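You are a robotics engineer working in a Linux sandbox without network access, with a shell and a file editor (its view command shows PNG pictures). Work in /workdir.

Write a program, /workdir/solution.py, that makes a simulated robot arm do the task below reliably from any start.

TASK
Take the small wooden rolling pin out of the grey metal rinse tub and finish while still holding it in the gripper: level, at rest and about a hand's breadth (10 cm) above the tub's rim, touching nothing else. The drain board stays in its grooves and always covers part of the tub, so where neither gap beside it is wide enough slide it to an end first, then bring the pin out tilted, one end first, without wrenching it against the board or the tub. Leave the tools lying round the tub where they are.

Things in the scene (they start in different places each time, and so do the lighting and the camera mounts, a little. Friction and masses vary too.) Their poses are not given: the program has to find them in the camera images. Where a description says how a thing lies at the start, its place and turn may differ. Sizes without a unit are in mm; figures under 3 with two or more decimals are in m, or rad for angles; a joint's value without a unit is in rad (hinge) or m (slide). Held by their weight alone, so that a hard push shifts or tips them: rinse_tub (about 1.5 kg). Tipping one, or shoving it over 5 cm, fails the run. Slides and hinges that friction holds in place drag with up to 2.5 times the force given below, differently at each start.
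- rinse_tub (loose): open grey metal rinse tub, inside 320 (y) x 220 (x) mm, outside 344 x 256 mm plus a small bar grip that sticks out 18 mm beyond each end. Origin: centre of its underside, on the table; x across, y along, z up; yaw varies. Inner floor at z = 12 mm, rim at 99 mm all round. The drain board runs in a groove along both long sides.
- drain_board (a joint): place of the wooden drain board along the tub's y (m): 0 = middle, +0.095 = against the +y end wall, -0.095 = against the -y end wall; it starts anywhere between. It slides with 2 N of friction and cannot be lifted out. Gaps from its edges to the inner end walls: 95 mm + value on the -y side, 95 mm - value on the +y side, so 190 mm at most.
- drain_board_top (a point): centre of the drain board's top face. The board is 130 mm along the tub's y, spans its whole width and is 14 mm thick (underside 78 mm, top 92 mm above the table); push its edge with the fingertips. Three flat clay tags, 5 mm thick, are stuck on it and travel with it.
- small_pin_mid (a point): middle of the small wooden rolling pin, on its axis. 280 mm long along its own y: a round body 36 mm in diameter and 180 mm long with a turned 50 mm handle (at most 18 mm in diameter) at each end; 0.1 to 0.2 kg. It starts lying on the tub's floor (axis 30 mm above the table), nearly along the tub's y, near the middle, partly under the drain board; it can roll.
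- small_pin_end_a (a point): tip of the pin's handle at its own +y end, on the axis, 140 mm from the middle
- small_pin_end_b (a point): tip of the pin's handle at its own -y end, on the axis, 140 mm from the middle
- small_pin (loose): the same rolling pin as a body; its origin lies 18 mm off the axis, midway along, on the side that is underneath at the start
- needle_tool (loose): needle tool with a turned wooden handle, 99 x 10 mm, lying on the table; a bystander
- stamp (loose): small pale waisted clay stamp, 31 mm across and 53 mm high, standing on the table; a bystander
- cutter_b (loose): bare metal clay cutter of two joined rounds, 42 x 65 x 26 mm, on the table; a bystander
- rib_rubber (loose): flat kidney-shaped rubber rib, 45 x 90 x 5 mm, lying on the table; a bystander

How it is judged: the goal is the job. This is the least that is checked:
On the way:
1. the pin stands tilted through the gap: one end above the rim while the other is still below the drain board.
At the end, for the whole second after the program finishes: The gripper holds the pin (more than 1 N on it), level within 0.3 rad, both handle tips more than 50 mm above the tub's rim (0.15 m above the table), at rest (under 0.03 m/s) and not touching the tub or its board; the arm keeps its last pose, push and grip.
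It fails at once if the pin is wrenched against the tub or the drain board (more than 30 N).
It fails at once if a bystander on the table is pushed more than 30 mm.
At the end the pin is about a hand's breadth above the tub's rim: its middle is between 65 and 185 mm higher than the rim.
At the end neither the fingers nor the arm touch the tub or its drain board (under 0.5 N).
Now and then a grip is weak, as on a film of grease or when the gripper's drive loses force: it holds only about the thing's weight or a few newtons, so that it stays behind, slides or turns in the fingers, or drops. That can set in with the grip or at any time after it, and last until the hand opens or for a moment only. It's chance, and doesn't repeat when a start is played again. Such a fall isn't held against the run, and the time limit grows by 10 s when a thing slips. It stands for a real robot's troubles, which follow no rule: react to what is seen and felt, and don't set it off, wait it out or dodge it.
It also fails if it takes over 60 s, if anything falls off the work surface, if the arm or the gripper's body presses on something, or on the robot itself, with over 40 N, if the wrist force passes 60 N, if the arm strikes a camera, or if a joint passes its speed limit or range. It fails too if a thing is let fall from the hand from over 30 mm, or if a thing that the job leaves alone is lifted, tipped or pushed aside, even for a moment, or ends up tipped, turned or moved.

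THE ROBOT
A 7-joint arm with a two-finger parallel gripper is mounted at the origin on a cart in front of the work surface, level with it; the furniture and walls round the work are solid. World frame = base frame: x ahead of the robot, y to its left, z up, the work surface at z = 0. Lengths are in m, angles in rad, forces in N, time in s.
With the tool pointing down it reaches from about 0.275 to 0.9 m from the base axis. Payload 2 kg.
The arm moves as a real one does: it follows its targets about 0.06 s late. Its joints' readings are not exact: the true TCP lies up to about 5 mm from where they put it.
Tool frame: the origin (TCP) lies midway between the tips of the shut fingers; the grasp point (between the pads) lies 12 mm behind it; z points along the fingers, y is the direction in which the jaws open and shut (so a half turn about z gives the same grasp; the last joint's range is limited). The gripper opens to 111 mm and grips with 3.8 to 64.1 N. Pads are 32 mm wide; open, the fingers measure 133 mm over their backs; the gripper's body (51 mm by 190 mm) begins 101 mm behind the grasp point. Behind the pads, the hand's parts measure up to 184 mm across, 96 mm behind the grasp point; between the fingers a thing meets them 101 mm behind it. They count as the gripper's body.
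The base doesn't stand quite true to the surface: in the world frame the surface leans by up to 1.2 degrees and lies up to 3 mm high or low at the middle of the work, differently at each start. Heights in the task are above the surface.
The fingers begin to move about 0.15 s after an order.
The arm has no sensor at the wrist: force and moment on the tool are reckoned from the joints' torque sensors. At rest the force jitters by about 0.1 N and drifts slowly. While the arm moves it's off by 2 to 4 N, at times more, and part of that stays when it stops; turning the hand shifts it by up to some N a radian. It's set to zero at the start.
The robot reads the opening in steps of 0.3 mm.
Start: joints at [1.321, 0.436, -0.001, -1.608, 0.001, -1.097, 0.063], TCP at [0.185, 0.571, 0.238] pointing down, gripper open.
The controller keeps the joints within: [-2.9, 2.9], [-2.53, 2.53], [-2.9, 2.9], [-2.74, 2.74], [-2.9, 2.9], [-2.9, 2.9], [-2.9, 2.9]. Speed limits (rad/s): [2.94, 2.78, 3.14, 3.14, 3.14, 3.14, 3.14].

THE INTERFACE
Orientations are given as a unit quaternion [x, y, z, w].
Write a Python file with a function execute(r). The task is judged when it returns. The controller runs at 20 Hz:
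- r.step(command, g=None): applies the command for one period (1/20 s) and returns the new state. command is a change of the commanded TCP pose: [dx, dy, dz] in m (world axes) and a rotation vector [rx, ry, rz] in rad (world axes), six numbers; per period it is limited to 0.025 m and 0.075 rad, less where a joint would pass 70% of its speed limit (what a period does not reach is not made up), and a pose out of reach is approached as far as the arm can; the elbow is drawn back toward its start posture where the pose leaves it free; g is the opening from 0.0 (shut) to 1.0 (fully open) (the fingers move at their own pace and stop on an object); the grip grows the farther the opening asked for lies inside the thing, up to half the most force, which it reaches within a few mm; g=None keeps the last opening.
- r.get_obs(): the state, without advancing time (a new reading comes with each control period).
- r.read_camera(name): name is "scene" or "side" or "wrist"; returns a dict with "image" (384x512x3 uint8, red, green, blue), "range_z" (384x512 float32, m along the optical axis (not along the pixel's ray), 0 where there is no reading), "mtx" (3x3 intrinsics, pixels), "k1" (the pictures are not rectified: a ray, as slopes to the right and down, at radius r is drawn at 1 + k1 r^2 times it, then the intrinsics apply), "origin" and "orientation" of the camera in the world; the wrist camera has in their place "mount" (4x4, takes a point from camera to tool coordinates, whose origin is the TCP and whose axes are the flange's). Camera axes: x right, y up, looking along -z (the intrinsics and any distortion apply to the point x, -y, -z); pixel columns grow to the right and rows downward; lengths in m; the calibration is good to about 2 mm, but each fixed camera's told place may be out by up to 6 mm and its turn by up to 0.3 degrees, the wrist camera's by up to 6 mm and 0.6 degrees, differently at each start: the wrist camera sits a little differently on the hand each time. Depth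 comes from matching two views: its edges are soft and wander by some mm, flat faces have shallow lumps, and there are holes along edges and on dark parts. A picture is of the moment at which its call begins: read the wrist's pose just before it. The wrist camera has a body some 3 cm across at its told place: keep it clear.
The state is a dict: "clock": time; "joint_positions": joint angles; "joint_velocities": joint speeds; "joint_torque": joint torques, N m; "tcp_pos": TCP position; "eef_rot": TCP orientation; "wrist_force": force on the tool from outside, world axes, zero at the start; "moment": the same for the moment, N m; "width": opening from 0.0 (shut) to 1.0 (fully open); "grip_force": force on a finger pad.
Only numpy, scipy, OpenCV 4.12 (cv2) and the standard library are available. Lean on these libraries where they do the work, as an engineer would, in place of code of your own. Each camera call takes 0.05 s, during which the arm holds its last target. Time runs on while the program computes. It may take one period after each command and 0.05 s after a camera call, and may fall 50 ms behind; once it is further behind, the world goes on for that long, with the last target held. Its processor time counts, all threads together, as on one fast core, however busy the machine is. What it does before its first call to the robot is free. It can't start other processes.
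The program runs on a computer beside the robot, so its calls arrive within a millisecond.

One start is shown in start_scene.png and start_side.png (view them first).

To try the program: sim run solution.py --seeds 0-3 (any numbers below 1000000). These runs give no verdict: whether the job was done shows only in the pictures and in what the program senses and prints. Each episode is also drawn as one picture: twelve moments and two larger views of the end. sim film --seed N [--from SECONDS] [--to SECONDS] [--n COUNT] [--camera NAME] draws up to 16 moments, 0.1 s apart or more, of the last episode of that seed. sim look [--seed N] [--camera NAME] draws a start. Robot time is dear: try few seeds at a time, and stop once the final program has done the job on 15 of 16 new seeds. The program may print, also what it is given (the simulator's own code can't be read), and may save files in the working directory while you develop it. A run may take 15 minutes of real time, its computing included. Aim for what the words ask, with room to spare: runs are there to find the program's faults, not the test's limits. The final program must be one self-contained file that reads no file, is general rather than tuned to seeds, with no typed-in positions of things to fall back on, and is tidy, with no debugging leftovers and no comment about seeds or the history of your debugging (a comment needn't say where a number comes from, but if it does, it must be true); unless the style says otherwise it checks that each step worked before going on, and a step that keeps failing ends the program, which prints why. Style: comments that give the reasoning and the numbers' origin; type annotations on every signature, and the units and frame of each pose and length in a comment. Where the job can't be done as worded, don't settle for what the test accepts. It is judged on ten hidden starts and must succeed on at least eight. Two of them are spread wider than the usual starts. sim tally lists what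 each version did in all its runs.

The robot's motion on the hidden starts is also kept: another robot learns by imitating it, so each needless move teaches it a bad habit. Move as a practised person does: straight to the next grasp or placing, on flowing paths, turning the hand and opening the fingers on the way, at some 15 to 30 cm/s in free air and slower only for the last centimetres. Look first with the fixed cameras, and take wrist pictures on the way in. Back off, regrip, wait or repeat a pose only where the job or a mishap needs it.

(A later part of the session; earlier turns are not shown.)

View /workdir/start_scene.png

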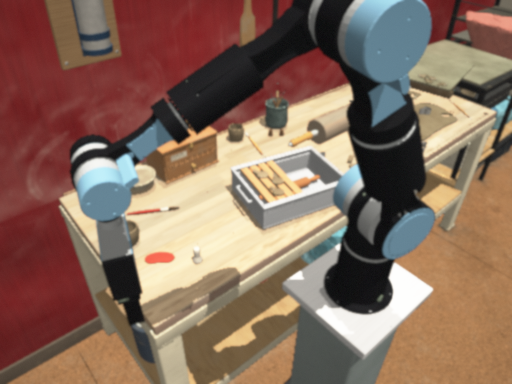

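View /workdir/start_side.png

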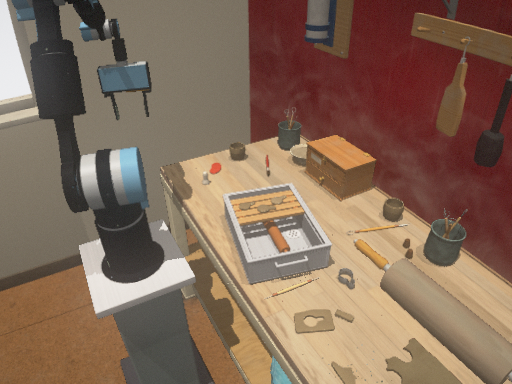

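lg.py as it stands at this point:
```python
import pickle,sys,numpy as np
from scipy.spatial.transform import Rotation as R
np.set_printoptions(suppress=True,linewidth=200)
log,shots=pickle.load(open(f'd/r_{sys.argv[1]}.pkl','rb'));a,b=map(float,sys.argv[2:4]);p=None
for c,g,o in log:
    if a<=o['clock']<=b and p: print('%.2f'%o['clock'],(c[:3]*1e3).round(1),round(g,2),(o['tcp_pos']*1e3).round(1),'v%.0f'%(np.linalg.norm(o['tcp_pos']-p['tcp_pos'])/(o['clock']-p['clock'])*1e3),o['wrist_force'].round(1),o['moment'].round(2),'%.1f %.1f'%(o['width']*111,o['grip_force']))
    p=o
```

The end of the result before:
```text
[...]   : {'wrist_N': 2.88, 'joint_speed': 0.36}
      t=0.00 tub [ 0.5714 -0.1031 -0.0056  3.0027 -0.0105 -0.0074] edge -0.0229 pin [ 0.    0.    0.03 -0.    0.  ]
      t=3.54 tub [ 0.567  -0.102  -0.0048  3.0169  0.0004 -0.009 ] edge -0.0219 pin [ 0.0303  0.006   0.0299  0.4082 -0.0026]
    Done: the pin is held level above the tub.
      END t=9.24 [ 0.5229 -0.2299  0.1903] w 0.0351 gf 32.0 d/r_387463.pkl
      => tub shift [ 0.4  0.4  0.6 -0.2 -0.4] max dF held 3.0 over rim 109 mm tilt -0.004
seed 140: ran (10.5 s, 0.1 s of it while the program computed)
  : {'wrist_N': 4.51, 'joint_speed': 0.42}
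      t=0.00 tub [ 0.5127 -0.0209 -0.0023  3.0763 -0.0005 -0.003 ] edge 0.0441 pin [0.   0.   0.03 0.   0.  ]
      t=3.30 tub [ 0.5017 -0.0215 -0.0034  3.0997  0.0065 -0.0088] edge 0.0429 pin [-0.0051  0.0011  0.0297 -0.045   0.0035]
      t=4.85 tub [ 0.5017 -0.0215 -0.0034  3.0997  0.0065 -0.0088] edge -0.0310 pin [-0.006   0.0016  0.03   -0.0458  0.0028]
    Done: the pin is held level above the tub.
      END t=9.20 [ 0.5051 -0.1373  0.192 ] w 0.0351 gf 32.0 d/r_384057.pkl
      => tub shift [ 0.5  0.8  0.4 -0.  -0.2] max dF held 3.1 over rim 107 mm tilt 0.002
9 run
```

```bash
cd /workdir; python3 lg.py 363055 3.5 7.2 | awk 'NR%2==1'; python3 lg.py 384057 0 10 | grep -o ' v[0-9]*' | tr -d '\n v' >/dev/null; python3 lg.py 384057 0 10 | grep -o ' v[0-9]*' | tr -d '\nv'; echo; cat solution.py | sed -n 1,85p; awk 'length>100{print FILENAME":"NR": "length}' solution.py
```

```bash
cd /workdir; sed -n '/^# -* motion/,$p' solution.py
```

```text
3.50 [-0.3 -3.  -3.3] 0.59 [539.3  76.   80.8] v102 [ 1.8  2.3 -2.5] [-0.03 -0.01 -0.1 ] 66.1 0.0
3.60 [-0.5 -4.6 -1.8] 0.59 [539.2  69.8  75.8] v82 [ 1.6  1.5 -0.8] [ 0.06 -0.07 -0.09] 66.1 0.0
3.70 [-0.5 -5.8 -1.3] 0.59 [539.   60.2  73.4] v106 [0.5 6.6 2.9] [ 0.98  0.29 -0.23] 66.1 2.2
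3.80 [-0.5 -5.9 -0.9] 0.59 [538.2  47.6  71.2] v135 [0.8 6.9 3.7] [ 0.97  0.06 -0.04] 66.1 2.2
3.90 [-0.5 -5.9 -0.8] 0.59 [537.1  34.3  69.4] v132 [0.8 5.5 4.8] [ 0.97 -0.14  0.05] 66.1 2.1
4.00 [-0.4 -4.2 -0.7] 0.59 [536.1  22.3  67.8] v118 [1.  5.5 3.1] [ 0.79 -0.21  0.15] 66.1 2.1
4.10 [-0.2 -2.  -0.4] 0.59 [535.3  14.2  66.8] v65 [1.6 4.9 2.3] [ 0.66 -0.25  0.1 ] 66.1 1.9
4.25 [-0.  -0.2 -0. ] 0.59 [535.   11.2  66. ] v13 [1.6 3.7 2. ] [ 0.55 -0.28  0.08] 66.1 1.4
4.40 [-0.1  2.2 -1.5] 0.59 [534.4  11.5  65.1] v16 [ 0.4  0.5 -0.2] [-0.08 -0.    0.  ] 66.1 0.0
4.50 [-0.2  4.6 -4. ] 0.59 [534.5  16.3  61.1] v82 [ 1.8 -0.7  1.2] [-0.05 -0.08 -0.12] 66.1 0.0
4.60 [-0.1  1.3 -4. ] 0.59 [533.7  25.6  53. ] v130 [0.3 1.5 0.9] [ 0.19 -0.03 -0.  ] 66.1 0.0
4.70 [-0.  -0.  -4.5] 0.59 [532.7  30.   44. ] v94 [ 0.2  1.6 -0. ] [ 0.08  0.01 -0.01] 66.1 0.0
4.80 [-0.  -0.  -4.5] 0.59 [533.6  29.2  34.5] v97 [1.9 1.8 0.5] [ 0.08 -0.07 -0.08] 66.1 0.0
4.90 [-0.  -0.1 -4.5] 0.59 [533.5  27.6  25.1] v94 [0.3 1.5 0.4] [ 0.06 -0.02  0.02] 66.1 0.0
5.00 [-0. -0. -2.] 0.3 [533.2  27.1  16.7] v79 [ 0.2  0.6 -0.3] [ 0.05 -0.02  0.  ] 66.1 0.0
5.10 [0. 0. 0.] 0.3 [532.3  27.   13.1] v19 [ 0.8  1.7 -0.3] [ 0.1  -0.02 -0.02] 66.1 0.0
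5.20 [0. 0. 0.] 0.3 [532.8  27.3  14. ] v15 [1.1 1.9 0.8] [ 0.12 -0.04 -0.03] 48.1 0.0
5.30 [0. 0. 0.] 0.3 [533.6  27.7  15.2] v13 [ 0.6  1.7 -1. ] [ 0.07 -0.02  0.01] 35.1 32.1
5.40 [0. 0. 0.] 0.3 [533.9  27.9  15.6] v3 [ 1.   1.4 -0.4] [ 0.11 -0.05 -0.02] 35.1 32.0
5.50 [0.  0.2 2. ] 0.3 [533.6  28.1  15.9] v9 [ 1.   1.  -1.6] [ 0.04 -0.06 -0.01] 35.4 23.3
5.60 [0.1 0.6 3.5] 0.3 [531.4  30.   19.7] v61 [-1.7  2.4 -2.6] [0.02 0.13 0.13] 35.4 17.2
5.70 [0.1 0.8 3.1] 0.3 [533.1  31.2  27.8] v88 [ 0.6  0.4 -1.2] [-0.03 -0.03 -0.03] 35.4 17.2
5.80 [0.2 1.5 3.5] 0.3 [534.5  31.9  35.1] v68 [ 1.4  0.  -2. ] [-0.22 -0.04 -0.07] 35.4 17.2
5.95 [0.1 1.2 1.6] 0.3 [536.3  33.6  41.6] v42 [ 0.1  1.1 -2.1] [-0.23  0.01  0.03] 35.4 17.2
6.10 [0. 0. 0.] 0.3 [536.4  32.   43.7] v30 [ 0.8  0.8 -1.9] [-0.31  0.05 -0.04] 35.4 17.2
6.25 [-0.2 -1.4 -2.2] 0.3 [534.1  34.   41.8] v30 [-0.3  1.8 -1.2] [-0.09  0.08  0.02] 35.4 17.2
6.40 [-0.2 -1.4 -3.5] 0.3 [533.4  32.7  35.7] v46 [-0.9  2.  -0.7] [0.07 0.07 0.05] 35.4 17.2
6.55 [-0.2 -1.1 -4.2] 0.3 [533.7  32.6  27.8] v55 [ 0.8  3.2 -1.2] [ 0.13  0.07 -0.05] 35.4 17.2
6.70 [-0.  -0.1 -0.4] 0.3 [532.2  31.6  20.4] v50 [-1.   1.4 -1.5] [0.13 0.12 0.03] 35.4 17.2
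6.80 [0. 0. 0.] 0.43 [532.2  30.8  20.1] v23 [ 1.6  1.5 -1.7] [ 0.07 -0.02 -0.1 ] 35.4 17.2
6.90 [0. 0. 0.] 0.43 [533.2  27.7  20.9] v33 [ 1.1  1.2 -0.6] [-0.04  0.   -0.05] 41.5 0.0
7.00 [0. 0. 0.] 0.43 [533.8  26.1  21.5] v12 [2.3 1.3 0.7] [ 0.08 -0.08 -0.14] 47.2 0.0
7.10 [0. 0. 0.] 0.43 [534.   26.3  21.6] v5 [1.5 0.8 0.2] [ 0.05 -0.04 -0.08] 47.8 0.0
7.20 [0.  0.  2.6] 0.43 [534.1  26.5  22. ] v9 [ 1.4  0.5 -0.3] [ 0.06 -0.08 -0.06] 48.1 0.0
 19 41 72 116 163 203 233 262 285 292 288 282 279 278 278 279 279 278 279 279 279 278 279 278 279 279 279 279 278 279 278 279 278 278 279 280 279 279 278 278 278 279 279 279 279 279 280 285 288 284 280 277 263 233 194 154 96 70 116 157 186 198 196 189 182 178 177 178 176 162 133 95 73 76 85 110 130 139 136 130 123 119 117 117 114 97 65 35 9 3 10 37 67 98 113 101 86 88 96 96 93 89 79 54 20 6 17 19 13 5 2 2 11 32 61 78 81 73 68 53 44 51 36 30 31 38 45 53 40 59 95 101 104 107 106 112 140 145 140 169 159 156 159 161 150 122 95 93 127 152 155 139 116 98 85 91 67 65 57 49 34 20 12 30 47 34 19 8
"""Take the small rolling pin out of the rinse tub and hold it level above the rim.

The fixed cameras find the tub and its board; a wrist picture on the way in refines
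them and finds the pin. If the wider gap is too narrow, the open fingers push the
board to the nearer end. They then take the pin at its middle and thread it out, one
end first, while touch and the wrist camera watch the grip.

Units are m, rad, s and N. A pose is a 4x4 matrix taking local points to the world.
Frames:
  world  the robot's base.
  tub    origin at the centre of the underside, z up, y along the tub TOWARD THE WIDER
         GAP (the tub is symmetric, so the board is always pushed toward -y).
  pin    origin at the middle of the axis, y along it toward the end that leaves first.
  tool   origin at the TCP, z along the fingers, y across the jaws.
"""
from contextlib import suppress
from dataclasses import dataclass
from functools import lru_cache
from typing import Any, Callable, Optional

import cv2
import numpy as np
from scipy.interpolate import CubicHermiteSpline, PchipInterpolator
from scipy.optimize import least_squares
from scipy.spatial import KDTree
from scipy.spatial.transform import Rotation

Array = np.ndarray
Waypoint = tuple[Array, float]  # TCP pose (world), top speed on the way to it (m/s)

# Sizes from the task's description (m; heights are in the tub frame).
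TUB_INNER = np.array([0.110, 0.160])  # half sizes in x and y
TUB_OUTER = np.array([0.128, 0.172])
FLOOR_Z, RIM_Z = 0.012, 0.099
BOARD_LENGTH, BOARD_UNDER_Z, BOARD_TOP_Z, TAG_TOP_Z = 0.130, 0.078, 0.092, 0.097
EDGE_AT_END = BOARD_LENGTH - TUB_INNER[1]  # tub y of the board's free edge, pushed home
PIN_HALF, BODY_HALF, BODY_RADIUS, HANDLE_RADIUS = 0.140, 0.090, 0.018, 0.009
JAW_SPAN, PAD_HALF, FINGER_THICKNESS = 0.111, 0.016, 0.011
PERIOD = 0.05  # s

PAD_LENGTH = 0.060  # m from the TCP to the pads' upper ledge, measured in wrist pictures
OPEN = 0.066 / JAW_SPAN  # leaves 15 mm on each side of the pin
AJAR = 0.048 / JAW_SPAN  # frees the pin without reaching a wall nearby
# The grip was measured to reach its full 32 N at 34 mm. Jaws told to shut any further
# would wedge a slipping pin against the floor as they slid over its top.
GRIP = 0.033 / JAW_SPAN
GRIP_DEPTH = 0.011  # m of fingertip below the pin's axis, which leaves 7 mm to the floor
OVER_PIN, OVER_RIM = 0.032, 0.090  # m above the grasp at which the fingertips clear these
FINGER_ROOM = 0.009  # m kept between a descending finger and the board's edge
PUSH_Z = 0.079  # tub z of the fingertips as they meet the board: over its whole edge
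LOOK_Z = 0.200  # tub z of the TCP from which the wrist camera sees the whole gap

# The pin's way out: tub y (m), tub z (m) of its middle, and its tilt (rad). It follows
# the greatest clearance in the tub's long section, worked out from the sizes above. The
# third row is the bottleneck, where the upper tip rounds the rim: about 5 mm all round
# with the full gap, still 3 mm with a gap of 180 mm, and nothing at 150 mm. The
# last row is level and 106 mm above the rim.
WAY_OUT = np.array([
    [0.006, 0.0490, 0.087], [0.013, 0.0610, 0.227], [0.021, 0.0687, 0.311],
    [0.045, 0.0770, 0.358], [0.080, 0.1020, 0.471], [0.110, 0.1340, 0.559],
    [0.120, 0.1700, 0.401], [0.120, 0.2050, 0.000]])
LEANING = (0.057, 0.067, 0.357)  # a like row, measured on a pin resting on floor and rim
WIDE_ENOUGH = 0.180  # m of gap

FREE, NEAR, PUSH, THREAD, TOUCH = 0.28, 0.18, 0.12, 0.09, 0.04  # speeds, m/s
ACCELERATION = 0.7  # m/s^2
LEVER = 0.2  # m of path that a turn of one radian counts as

# Forces (N) that mean "blocked". The reading is off by up to 4 N in motion and the pin
# weighs up to 2 N; the board drags with up to 5 N, and the fingers rub down its edge
# with as much again. Both limits are far below the 30 N that count as wrenching.
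FREE_FORCE, PUSH_FORCE = 10.0, 16.0
GREY_SATURATION = 60  # of 255: the tub shows about 20, the woods 95 and more
ATTEMPTS = 5


class Mishap(Exception):
    """A step did not work; the message says what was seen or felt."""


# ------------------------------------------------------------------------- geometry

def make_pose(position: Any, rotvec: Any = (0.0, 0.0, 0.0)) -> Array:
    """Pose from a position (m) and a rotation vector (rad) in the parent frame."""
    pose = np.eye(4)
solution.py:321: 102
solution.py:339: 104
solution.py:370: 102
solution.py:418: 102
solution.py:503: 103
solution.py:600: 105
solution.py:728: 108
solution.py:773: 108
```

```text
# --------------------------------------------------------------------------- motion

class Arm:
    """Plays smooth paths period by period; a new path takes over without a stop."""

    def __init__(self, robot: Any) -> None:
        self.robot = robot
        self.state = robot.get_obs()
        self.target = self.tcp  # commanded TCP pose, world
        self.tcp_at_look = self.tcp  # measured TCP pose, world, of the last wrist picture
        self.opening = 1.0
        self.force_zero = np.zeros(3)  # N, world axes: the reading in free air
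        self.force_limit = FREE_FORCE
        self.blocked = False
        self.mount_fix = mount_correction(robot.read_camera("wrist"))
        self.halt()

    @property
    def tcp(self) -> Array:
        """Measured TCP pose, world."""
        return make_pose(self.state["tcp_pos"], Rotation.from_quat(self.state["eef_rot"]).as_rotvec())

    @property
    def width(self) -> float:
        """Opening of the jaws, m."""
        return self.state["width"] * JAW_SPAN

    @property
    def holds_pin(self) -> bool:
        """Whether something as thick as the pin's body keeps the jaws from closing."""
        return GRIP * JAW_SPAN + 0.001 < self.width < 2 * BODY_RADIUS + 0.005

    @property
    def grips_firmly(self) -> bool:
        return self.state["grip_force"] > 24.0  # N: three quarters of a sound grip's 32 N

    @property
    def force(self) -> Array:
        """Force on the tool, N, world axes."""
        return np.array(self.state["wrist_force"])

    @property
    def passed(self) -> int:
        """How many waypoints of the present path lie behind."""
        return int(np.sum(self.arrivals <= self.time))

    def halt(self) -> None:
        here = self.target
        self.path: Callable[[float], Array] = lambda time: here
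        self.time, self.arrivals = 0.0, np.zeros(1)  # s along the path: now, and at each waypoint
        self.velocity = np.zeros(6)  # of the target: m/s and LEVER * rad/s, world axes

    def plan(self, waypoints: list[Waypoint]) -> None:
        """Start a path through the waypoints, ending at rest on the last."""
        start = self.target
        knots = np.array([np.zeros(6)] + [self.offset(start, pose) for pose, _ in waypoints])
        chord = np.r_[0, np.cumsum(np.linalg.norm(np.diff(knots, axis=0), axis=1) + 1e-6)]
        # Shape-preserving slopes round the corners without overshooting a waypoint.
        slopes = PchipInterpolator(chord, knots)(chord, 1)
        entry_speed = np.linalg.norm(self.velocity)
        if entry_speed > TOUCH:
            slopes[0] = self.velocity / entry_speed
        curve = CubicHermiteSpline(chord, knots, slopes)

        where = np.linspace(0, chord[-1], 300)
        steps = np.diff(curve(where), axis=0)
        lengths = np.linalg.norm(steps, axis=1) + 1e-9
        bend = np.linalg.norm(np.diff(steps / lengths[:, None], axis=0), axis=1) / lengths[1:]
        allowed = np.array([speed for _, speed in waypoints])[np.searchsorted(chord, where[1:-1]) - 1]
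        squared = np.r_[entry_speed ** 2, np.minimum(allowed ** 2, ACCELERATION / (bend + 1e-6)), 0]
        # v^2 changes by at most 2 a s, speeding up and braking alike.
        gain = 2 * ACCELERATION * np.r_[0, np.cumsum(lengths)]
        speed = np.sqrt((squared + abs(gain[:, None] - gain)).min(axis=1))
        times = np.r_[0, np.cumsum(2 * lengths / (speed[1:] + speed[:-1]))]

        def path(time: float) -> Array:
            change = curve(np.interp(time, times, where))
            pose = make_pose([0, 0, 0], change[3:] / LEVER) @ start
            pose[:3, 3] = start[:3, 3] + change[:3]
            return pose

        self.path, self.time, self.arrivals = path, 0.0, np.interp(chord[1:], where, times)

    @staticmethod
    def offset(start: Array, end: Array) -> Array:
        """Shift (m) and LEVER times the turn (rad) between two poses, world axes."""
        turn = Rotation.from_matrix(end[:3, :3] @ start[:3, :3].T).as_rotvec()
        return np.r_[end[:3, 3] - start[:3, 3], LEVER * turn]

    def command(self, pose: Array) -> Array:
        """Order a TCP pose (world) for one period; returns its offset from the last one."""
        change = self.offset(self.target, pose)
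        self.target = pose
        self.state = self.robot.step(np.r_[change[:3], change[3:] / LEVER], self.opening)
        return change

    def tick(self, periods: float = 1.0) -> None:
        """Send one command that advances the path by so many periods; yield if blocked."""
        last_free = self.tcp
        self.time += periods * PERIOD
        self.velocity = self.command(self.path(self.time)) / (periods * PERIOD)
        was_blocked = self.blocked
        self.blocked = np.linalg.norm(self.force - self.force_zero) > self.force_limit
        if self.blocked and not was_blocked:
            # The target runs ahead of the arm, so only stopping it would keep pressing.
            self.command(last_free)
            self.halt()
            raise Mishap("the hand or the pin ran into something")

    def look(self) -> Cloud:
        """Take a wrist picture on the move.

        The target stands still during the call, so the commands before and after it
        each make up half of that period and the arm keeps its pace.
        """
        self.tick(1.5)
        self.tcp_at_look = self.tcp
        cloud = make_cloud(self.robot.read_camera("wrist"), self.tcp_at_look @ self.mount_fix, 2)
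        self.tick(1.5)
        return cloud

    def run(self, waypoint: int = -1, early: float = 0.0) -> None:
        """Follow the path until `early` s before a waypoint."""
        while self.time < self.arrivals[waypoint] - early:
            self.tick()

    def move_jaws(self, opening: float) -> None:
        """Order an opening (0 to 1) and return when the fingers have come to rest."""
        self.opening = opening
        widths = []
        for _ in range(24):
            self.tick()
            widths.append(self.width)
            if len(widths) > 5 and np.ptp(widths[-3:]) < 0.0007:  # they start 0.15 s late
                return


# ---------------------------------------------------------------------------- the job

def hand_pose(frame: Array, point: Any) -> Array:
    """World TCP pose at a point (m) of the tub or pin frame, pointing down, jaws across y."""
    position = to_world(frame, point)
    pose = pose_from_axes(position, frame[:3, 0], -frame[:3, 2])
    # The last joint is near zero when tool x points away from the base. Of the two equal
    # grasps take the one nearer to 1 rad left of that: the short turn from the start,
    # and always within the joint's range.
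    heading = np.arctan2(frame[1, 3], frame[0, 3]) + 1.0
    return pose if pose[:2, 0] @ [np.cos(heading), np.sin(heading)] > 0 else pose @ HALF_TURN


def is_trapped(scene: Scene) -> bool:
    """Whether the pin's trailing end is under the board, so that it can't go straight up."""
    x, y, z = to_local(scene.tub, to_world(scene.pin, [0, -PIN_HALF, 0]))
    return abs(x) < TUB_OUTER[0] and -TUB_OUTER[1] - 0.02 < y < scene.edge + 0.01 and z < BOARD_UNDER_Z


def needs_push(scene: Scene) -> bool:
    return is_trapped(scene) and TUB_INNER[1] - scene.edge < WIDE_ENOUGH


def push_path(scene: Scene) -> list[Waypoint]:
    """Down beside the board's edge and on to the end, the open fingers astride the pin.

    A stiff board drags about as hard as the table holds the tub. So the fingers sink as
    they push: their friction on the edge then presses the tub down and it stays put.
    """
    x = np.clip(to_local(scene.tub, scene.pin[:3, 3])[0], -0.055, 0.055)  # 11 mm off the walls
    touch = scene.edge + PAD_HALF  # tub y of the TCP when the fingers' flanks meet the board
    home = EDGE_AT_END + PAD_HALF + 0.001  # 1 mm short, so as not to shove the tub
    stops = [(touch + FINGER_ROOM + 0.005, RIM_Z + 0.015, NEAR),
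             (touch + FINGER_ROOM, PUSH_Z + 0.008, NEAR)]
    # A slope of 1 in 5 ends the longest push (95 mm) 12 mm above the pin.
    stops += [(y, PUSH_Z - (touch - y) / 5, speed)
              for y, speed in ((touch, THREAD), (home + 0.005, PUSH), (home, TOUCH))]
    return [(hand_pose(scene.tub, [x, y, z]), speed) for y, z, speed in stops]


def grasp_pose(scene: Scene) -> Array:
    """World TCP pose at the pin's middle, where it balances, or as near as the board allows."""
    along = 0.0
    if is_trapped(scene):
        x = to_local(scene.tub, scene.pin[:3, 3])[0]
        corners = [[x + side, scene.edge, TAG_TOP_Z] for side in (-0.04, 0.04)]
        edge = to_local(scene.pin, to_world(scene.tub, corners))[:, 1].max()
        along = max(0.0, edge + PAD_HALF + FINGER_ROOM)
    return hand_pose(scene.pin, [0, along, -GRIP_DEPTH])


def grasp_opening(scene: Scene) -> float:
    """The usual opening, or less where a finger must go between the pin and a side wall."""
    pin = np.linalg.inv(scene.tub) @ scene.pin
    if beyond_tub(pin[:3, 3]) > 0 or pin[2, 3] > RIM_Z:
        return OPEN
    wall = TUB_INNER[0] - abs(pin[0, 3]) - 2 * PAD_HALF * abs(pin[0, 1])  # m from the axis
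    play = wall - BODY_RADIUS - FINGER_THICKNESS  # shared between the finger's two sides
    if play < 0.003:
        raise Mishap("the pin lies too close to a side wall for a finger to pass")
    return min(OPEN, (2 * BODY_RADIUS + play) / JAW_SPAN)


def grasp_path(scene: Scene, heights: tuple[float, ...]) -> list[Waypoint]:
    """Down onto the pin along the fingers, through points so many m above the grasp."""
    grasp = grasp_pose(scene)
    return [(grasp @ make_pose([0, 0, -height]), NEAR) for height in heights] + [(grasp, THREAD)]


def way_in(scene: Scene) -> list[Waypoint]:
    return push_path(scene) if needs_push(scene) else grasp_path(scene, (OVER_RIM, OVER_PIN))


def fixed_view(arm: Arm) -> Cloud:
    return make_cloud(arm.robot.read_camera("scene")) + make_cloud(arm.robot.read_camera("side"))


def approach(arm: Arm, rough: Scene) -> Scene:
    """Swing in over the gap, measure it with the wrist camera and correct the path."""
    descent = way_in(rough)
    above = descent[0][0].copy()
    # Stay a little toward where the hand comes from, so that it arcs into the descent.
    above[:2, 3] += 0.025 * unit(arm.target[:2, 3] - above[:2, 3])
    above[2, 3] = rough.tub[2, 3] + LOOK_Z
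    arm.opening = OPEN
    arm.plan([(above, FREE)] + descent)
    arm.run(0, early=2 * PERIOD)
    cloud = arm.look()
    arm.force_zero = arm.force  # the long swing has shifted the reading
    arm.tick()  # commands between the fits keep the arm moving
    tub = fit_tub(cloud, rough.tub)
    arm.tick()
    edge = board_edge(cloud, tub)
    scene = Scene(tub, edge, fit_pin(pin_points(cloud, tub, edge), rough.pin))
    arm.opening = grasp_opening(scene)
    arm.plan(way_in(scene))
    return scene


def push_board(arm: Arm, scene: Scene, tub_from_side: Array) -> Scene:
    """Finish the planned push, check it, and head for the pin, now in full view.

    From down here the wrist camera sees no end wall, so the side camera tells whether
    the tub came along; tub_from_side is the world pose at which it saw the tub before.
    """
    arm.force_limit = PUSH_FORCE
    arm.run(early=2 * PERIOD)
    cloud = arm.look()
    tub_now = fit_tub(make_cloud(arm.robot.read_camera("side")), tub_from_side)
    moved = np.linalg.norm(tub_now[:2, 3] - tub_from_side[:2, 3])
    if moved > 0.004:  # most of the pin's clearance
        raise Mishap(f"the tub slid {moved * 1e3:.0f} mm with the board")
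    edge = board_edge(cloud, scene.tub)
    scene = Scene(scene.tub, edge, fit_pin(pin_points(cloud, scene.tub, edge), scene.pin, measured=True))
    if needs_push(scene):
        raise Mishap("the board did not reach the end")
    arm.plan(grasp_path(scene, (OVER_PIN,)))
    return scene


def grip(arm: Arm) -> None:
    """Finish the planned descent and close the jaws firmly on the pin's body."""
    arm.run(0)  # from here on the fingers are clear of the board
    arm.force_limit = FREE_FORCE
    arm.run(early=2 * PERIOD)  # the fingers' delay covers the rest of the way
    opening = arm.opening
    arm.move_jaws(GRIP)
    if arm.holds_pin and not arm.grips_firmly:
        print("The grip is weak: gripping again.")
        arm.move_jaws(opening)
        arm.move_jaws(GRIP)
    if not (arm.holds_pin and arm.grips_firmly):
        raise Mishap(f"no firm grip on the pin's body (jaws at {arm.width * 1e3:.0f} mm)")


def leans_out(pin: Array) -> bool:
    """Whether the leading tip of a pin (pose in the tub frame) is out over the end wall."""
    _, y, z = to_world(pin, [0, PIN_HALF, 0])
    return y > TUB_INNER[1] and z > RIM_Z


def way_out(scene: Scene) -> list[Waypoint]:
    """World poses of the PIN, with speeds, from where it lies to the final hold."""
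    x, y, z = to_local(scene.tub, scene.pin[:3, 3])
    if is_trapped(scene):
        # A pin that fell back and leans on the rim is past the bottleneck already.
        leans = leans_out(np.linalg.inv(scene.tub) @ scene.pin)
        rows = WAY_OUT[WAY_OUT[:, 1] > z + 0.012] if leans else WAY_OUT
        x = np.clip(x, -0.06, 0.06)  # keeps the fingers 20 mm from the side walls
        return [(scene.tub @ make_pose([x, y, z], [tilt, 0, 0]), THREAD if z < RIM_Z else NEAR)
                for y, z, tilt in rows]
    up = scene.tub[:3, 2]
    final_z = WAY_OUT[-1, 1]
    level = pose_from_axes(to_world(scene.tub, [x, y, final_z]), np.cross(up, scene.pin[:3, 0]), up)
    return [(make_pose(0.6 * (final_z - z) * up) @ scene.pin, NEAR), (level, NEAR)]


class Load:
    """The pin in the hand: carries it along a route and keeps track of how it is held."""

    def __init__(self, arm: Arm, scene: Scene) -> None:
        self.arm, self.scene = arm, scene
        self.held = np.linalg.inv(arm.target) @ scene.pin  # pose of the pin in the tool frame
        self.ahead: list[Waypoint] = []  # world poses of the pin still to be passed
        self.behind: list[Waypoint] = []  # and those passed already

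    @property
    def depth(self) -> float:
        """How far (m) the fingertips reach past the pin's axis."""
        return -to_local(self.held, np.zeros(3))[2]

    def follow(self, route: list[Waypoint]) -> None:
        """Plan the hand's path that takes the pin through these world poses."""
        self.ahead = route
        self.arm.plan([(pose @ np.linalg.inv(self.held), speed) for pose, speed in route])

    def interrupt(self) -> list[Waypoint]:
        """Note how far the pin has come; returns the rest of the route, at least its goal."""
        passed = min(self.arm.passed, len(self.ahead) - 1)
        self.behind += self.ahead[:passed]
        return self.ahead[passed:]

    def has_shifted(self) -> bool:
        """Look at the pin; if it has moved in the fingers, take on its new pose."""
        cloud = self.arm.look()
        tcp = self.arm.tcp_at_look
        points = pin_points(cloud, self.scene.tub, self.scene.edge)
        seen = np.linalg.inv(tcp) @ fit_pin(points, tcp @ self.held, measured=True)
        # The pads keep the axis in the tool's xz plane.
        seen = pose_from_axes(seen[:3, 3] * [1, 0, 1], seen[:3, 1] * [1, 0, 1], self.held[:3, 2])
        change = np.linalg.inv(self.held) @ seen
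        # Less than this (m along, m across, rad) fits within the clearance and may be noise.
        shifted = abs(change[1, 3]) > 0.004 or abs(change[2, 3]) > 0.002 or abs(change[2, 1]) > 0.02
        if shifted:
            self.held = seen
        return shifted


def bring_out(arm: Arm, load: Load) -> None:
    """Thread the pin out and level it, watching by touch and, twice a second, by eye."""
    load.follow(way_out(load.scene))
    blind_ticks = weak_ticks = 0
    shifted = False
    while True:
        arm.tick()
        blind_ticks += 1
        faltered = weak_ticks > 0 and arm.grips_firmly
        weak_ticks = 0 if arm.grips_firmly else weak_ticks + 1
        if not arm.holds_pin:
            raise Mishap("the pin slipped out of the fingers")
        if weak_ticks > 6:  # 0.3 s: more than a stutter
            raise Mishap("the grip lost its force")
        arrived = arm.time > arm.arrivals[-1] + PERIOD
        if blind_ticks < 7 and not (arrived or faltered):
            continue
        blind_ticks = 0
        shifted_before, shifted = shifted, load.has_shifted()
        if shifted:
            # The hand makes up for one small shift; more than that calls for a new grip.
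            if shifted_before or load.depth < 0.004 or abs(load.held[2, 1]) > 0.15:
                raise Mishap("the pin slid in the fingers")
            load.follow(load.interrupt())
        elif arrived and arm.holds_pin and arm.grips_firmly:
            return


def put_down(arm: Arm, load: Load) -> None:
    """Take a badly held pin to a support, so that the hand can open without dropping it."""
    scene = load.scene
    load.interrupt()
    arm.halt()
    if not arm.holds_pin:
        return
    load.has_shifted()
    pin = np.linalg.inv(scene.tub) @ arm.tcp @ load.held  # tub frame
    # By default it goes back down the way it came.
    rest = scene.pin
    route = [(pose, THREAD) for pose, _ in reversed(load.behind)
             if to_local(scene.tub, pose[:3, 3])[2] < pin[2, 3]]
    if is_trapped(scene) and pin[2, 3] - PIN_HALF * abs(pin[2, 1]) > RIM_Z:
        # It is out already: lay it over the gap, body on the board and a handle on the rim.
        rest = scene.tub @ make_pose([pin[0, 3], scene.edge + BODY_HALF - 0.015, BOARD_TOP_Z + BODY_RADIUS])
        route = [(rest @ make_pose([0, 0, 0.025]), NEAR)]
    elif leans_out(pin):
        # Its upper end is over the rim: lean it there, the other end on the floor.
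        rest, route = scene.tub @ make_pose([pin[0, 3], *LEANING[:2]], [LEANING[2], 0, 0]), []
    # The arm is so stiff that touching down would wrench the pin before the force could
    # be felt: stop 6 mm short, and watch all the way in case the pin sinks further.
    load.follow(route + [(make_pose([0, 0, 0.006]) @ rest, THREAD)])
    while arm.holds_pin and load.depth > -0.01 and arm.time < arm.arrivals[-1]:
        if load.has_shifted():
            load.follow(load.interrupt())


def take_out(arm: Arm, scene: Scene) -> None:
    """Grip the pin and bring it out; if that goes wrong, leave it safe to let go of."""
    grip(arm)
    load = Load(arm, scene)
    try:
        bring_out(arm, load)
    except Mishap:
        with suppress(Mishap):  # blocked or gone: either way the hand no longer bears it
            put_down(arm, load)
        raise


def let_go(arm: Arm, tub: Array) -> None:
    """Open the hand, rise clear and stop where the wrist camera overlooks the gap."""
    arm.halt()
    arm.force_limit = PUSH_FORCE  # the fingers may still bear on the board
    if arm.opening == GRIP:
        arm.move_jaws(AJAR)
    x, y, z = to_local(tub, arm.target[:3, 3])
    height = LOOK_Z + 0.04  # a fallen pin may lie on top of the tub
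    clear = make_pose(max(0.0, height - 0.08 - z) * tub[:3, 2]) @ arm.target
    arm.plan([(clear, NEAR), (hand_pose(tub, [0, 0.05, height]), FREE)])
    arm.run()


def resting_pin(arm: Arm, scene: Scene, clutter: KDTree) -> Array:
    """World pose of the pin near scene.pin, once three wrist pictures agree that it lies still."""
    seen = [scene.pin]
    for _ in range(20):
        points = pin_points(arm.look(), scene.tub, scene.edge)
        pin = fit_pin(unfamiliar(points, clutter), seen[-1])
        # Rocking by 3 mm across its axis does no harm: the jaws will centre it.
        if len(seen) > 2 and all(abs(to_local(pin, old[:3, 3])[[0, 2]]).max() < 0.003 for old in seen[-2:]):
            return pin
        seen.append(pin)
    raise Mishap("the pin keeps rolling")


def unfamiliar(points: Array, clutter: KDTree) -> Array:
    """The points (m, world) that are not on the clutter, allowing for the cameras' errors."""
    return points[np.isinf(clutter.query(points, distance_upper_bound=0.015)[0])]


def around_tub(view: Cloud, scene: Scene) -> Array:
    """Pin-coloured points (m, world) on the table round the tub."""
    points = pin_points(view, scene.tub, scene.edge)
    outside = beyond_tub(to_local(scene.tub, points))
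    return points[(outside > 0.01) & (outside < 0.4)]


def find_again(arm: Arm, scene: Scene, clutter: KDTree) -> Scene:
    """After a mishap, measure everything afresh and plan the way back in."""
    let_go(arm, scene.tub)
    cloud, view = arm.look(), fixed_view(arm)
    rough = find_tub(view)
    tub = fit_tub(cloud, rough if rough[:3, 1] @ scene.tub[:3, 1] > 0 else rough @ HALF_TURN)
    scene = Scene(tub, board_edge(cloud, tub), tub @ make_pose([0, 0.05, 0.07]))
    try:
        scene.pin = resting_pin(arm, scene, clutter)
    except Mishap:
        # Not in or on the tub: look at whatever has newly appeared on the table.
        stray = unfamiliar(around_tub(view, scene), clutter)
        if len(stray) < 40:
            raise
        scene.pin[:3, 3] = np.median(stray, axis=0)
        arm.plan([(hand_pose(scene.pin, [0, 0, LOOK_Z]), FREE)])
        arm.run()
        scene.pin = resting_pin(arm, scene, clutter)
    arm.opening = grasp_opening(scene)
    # At rest in free air: start afresh from the readings, in case a command was cut short.
    arm.target, arm.force_zero = arm.tcp, arm.force
    arm.plan(way_in(scene))
    return scene


def execute(r: Any) -> None:
    cv2.setNumThreads(1)  # all threads' time counts, so more threads gain nothing
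    arm = Arm(r)
    side = make_cloud(r.read_camera("side"))
    view = side + make_cloud(r.read_camera("scene"))
    try:
        tub = find_tub(view)
        tub_from_side = fit_tub(side, tub)
        # The board hides much of the pin: aim at the tub's middle until the wrist sees it.
        scene = Scene(tub, board_edge(view, tub), tub @ make_pose([0, 0, FLOOR_Z + BODY_RADIUS]))
    except Mishap as mishap:
        print(f"Giving up: {mishap}.")
        return
    clutter = KDTree(around_tub(view, scene))

    for attempt in range(ATTEMPTS):
        try:
            if attempt == 0:
                scene = approach(arm, scene)
            else:
                scene = find_again(arm, scene, clutter)
                if needs_push(scene):
                    tub_from_side = fit_tub(make_cloud(r.read_camera("side")), scene.tub)
            if needs_push(scene):
                scene = push_board(arm, scene, tub_from_side)
            take_out(arm, scene)
            print("Done: the pin is held level above the tub.")
            return
        except Mishap as mishap:
            print(f"Attempt {attempt + 1}: {mishap}.")
    print(f"Giving up after {ATTEMPTS} attempts.")
```

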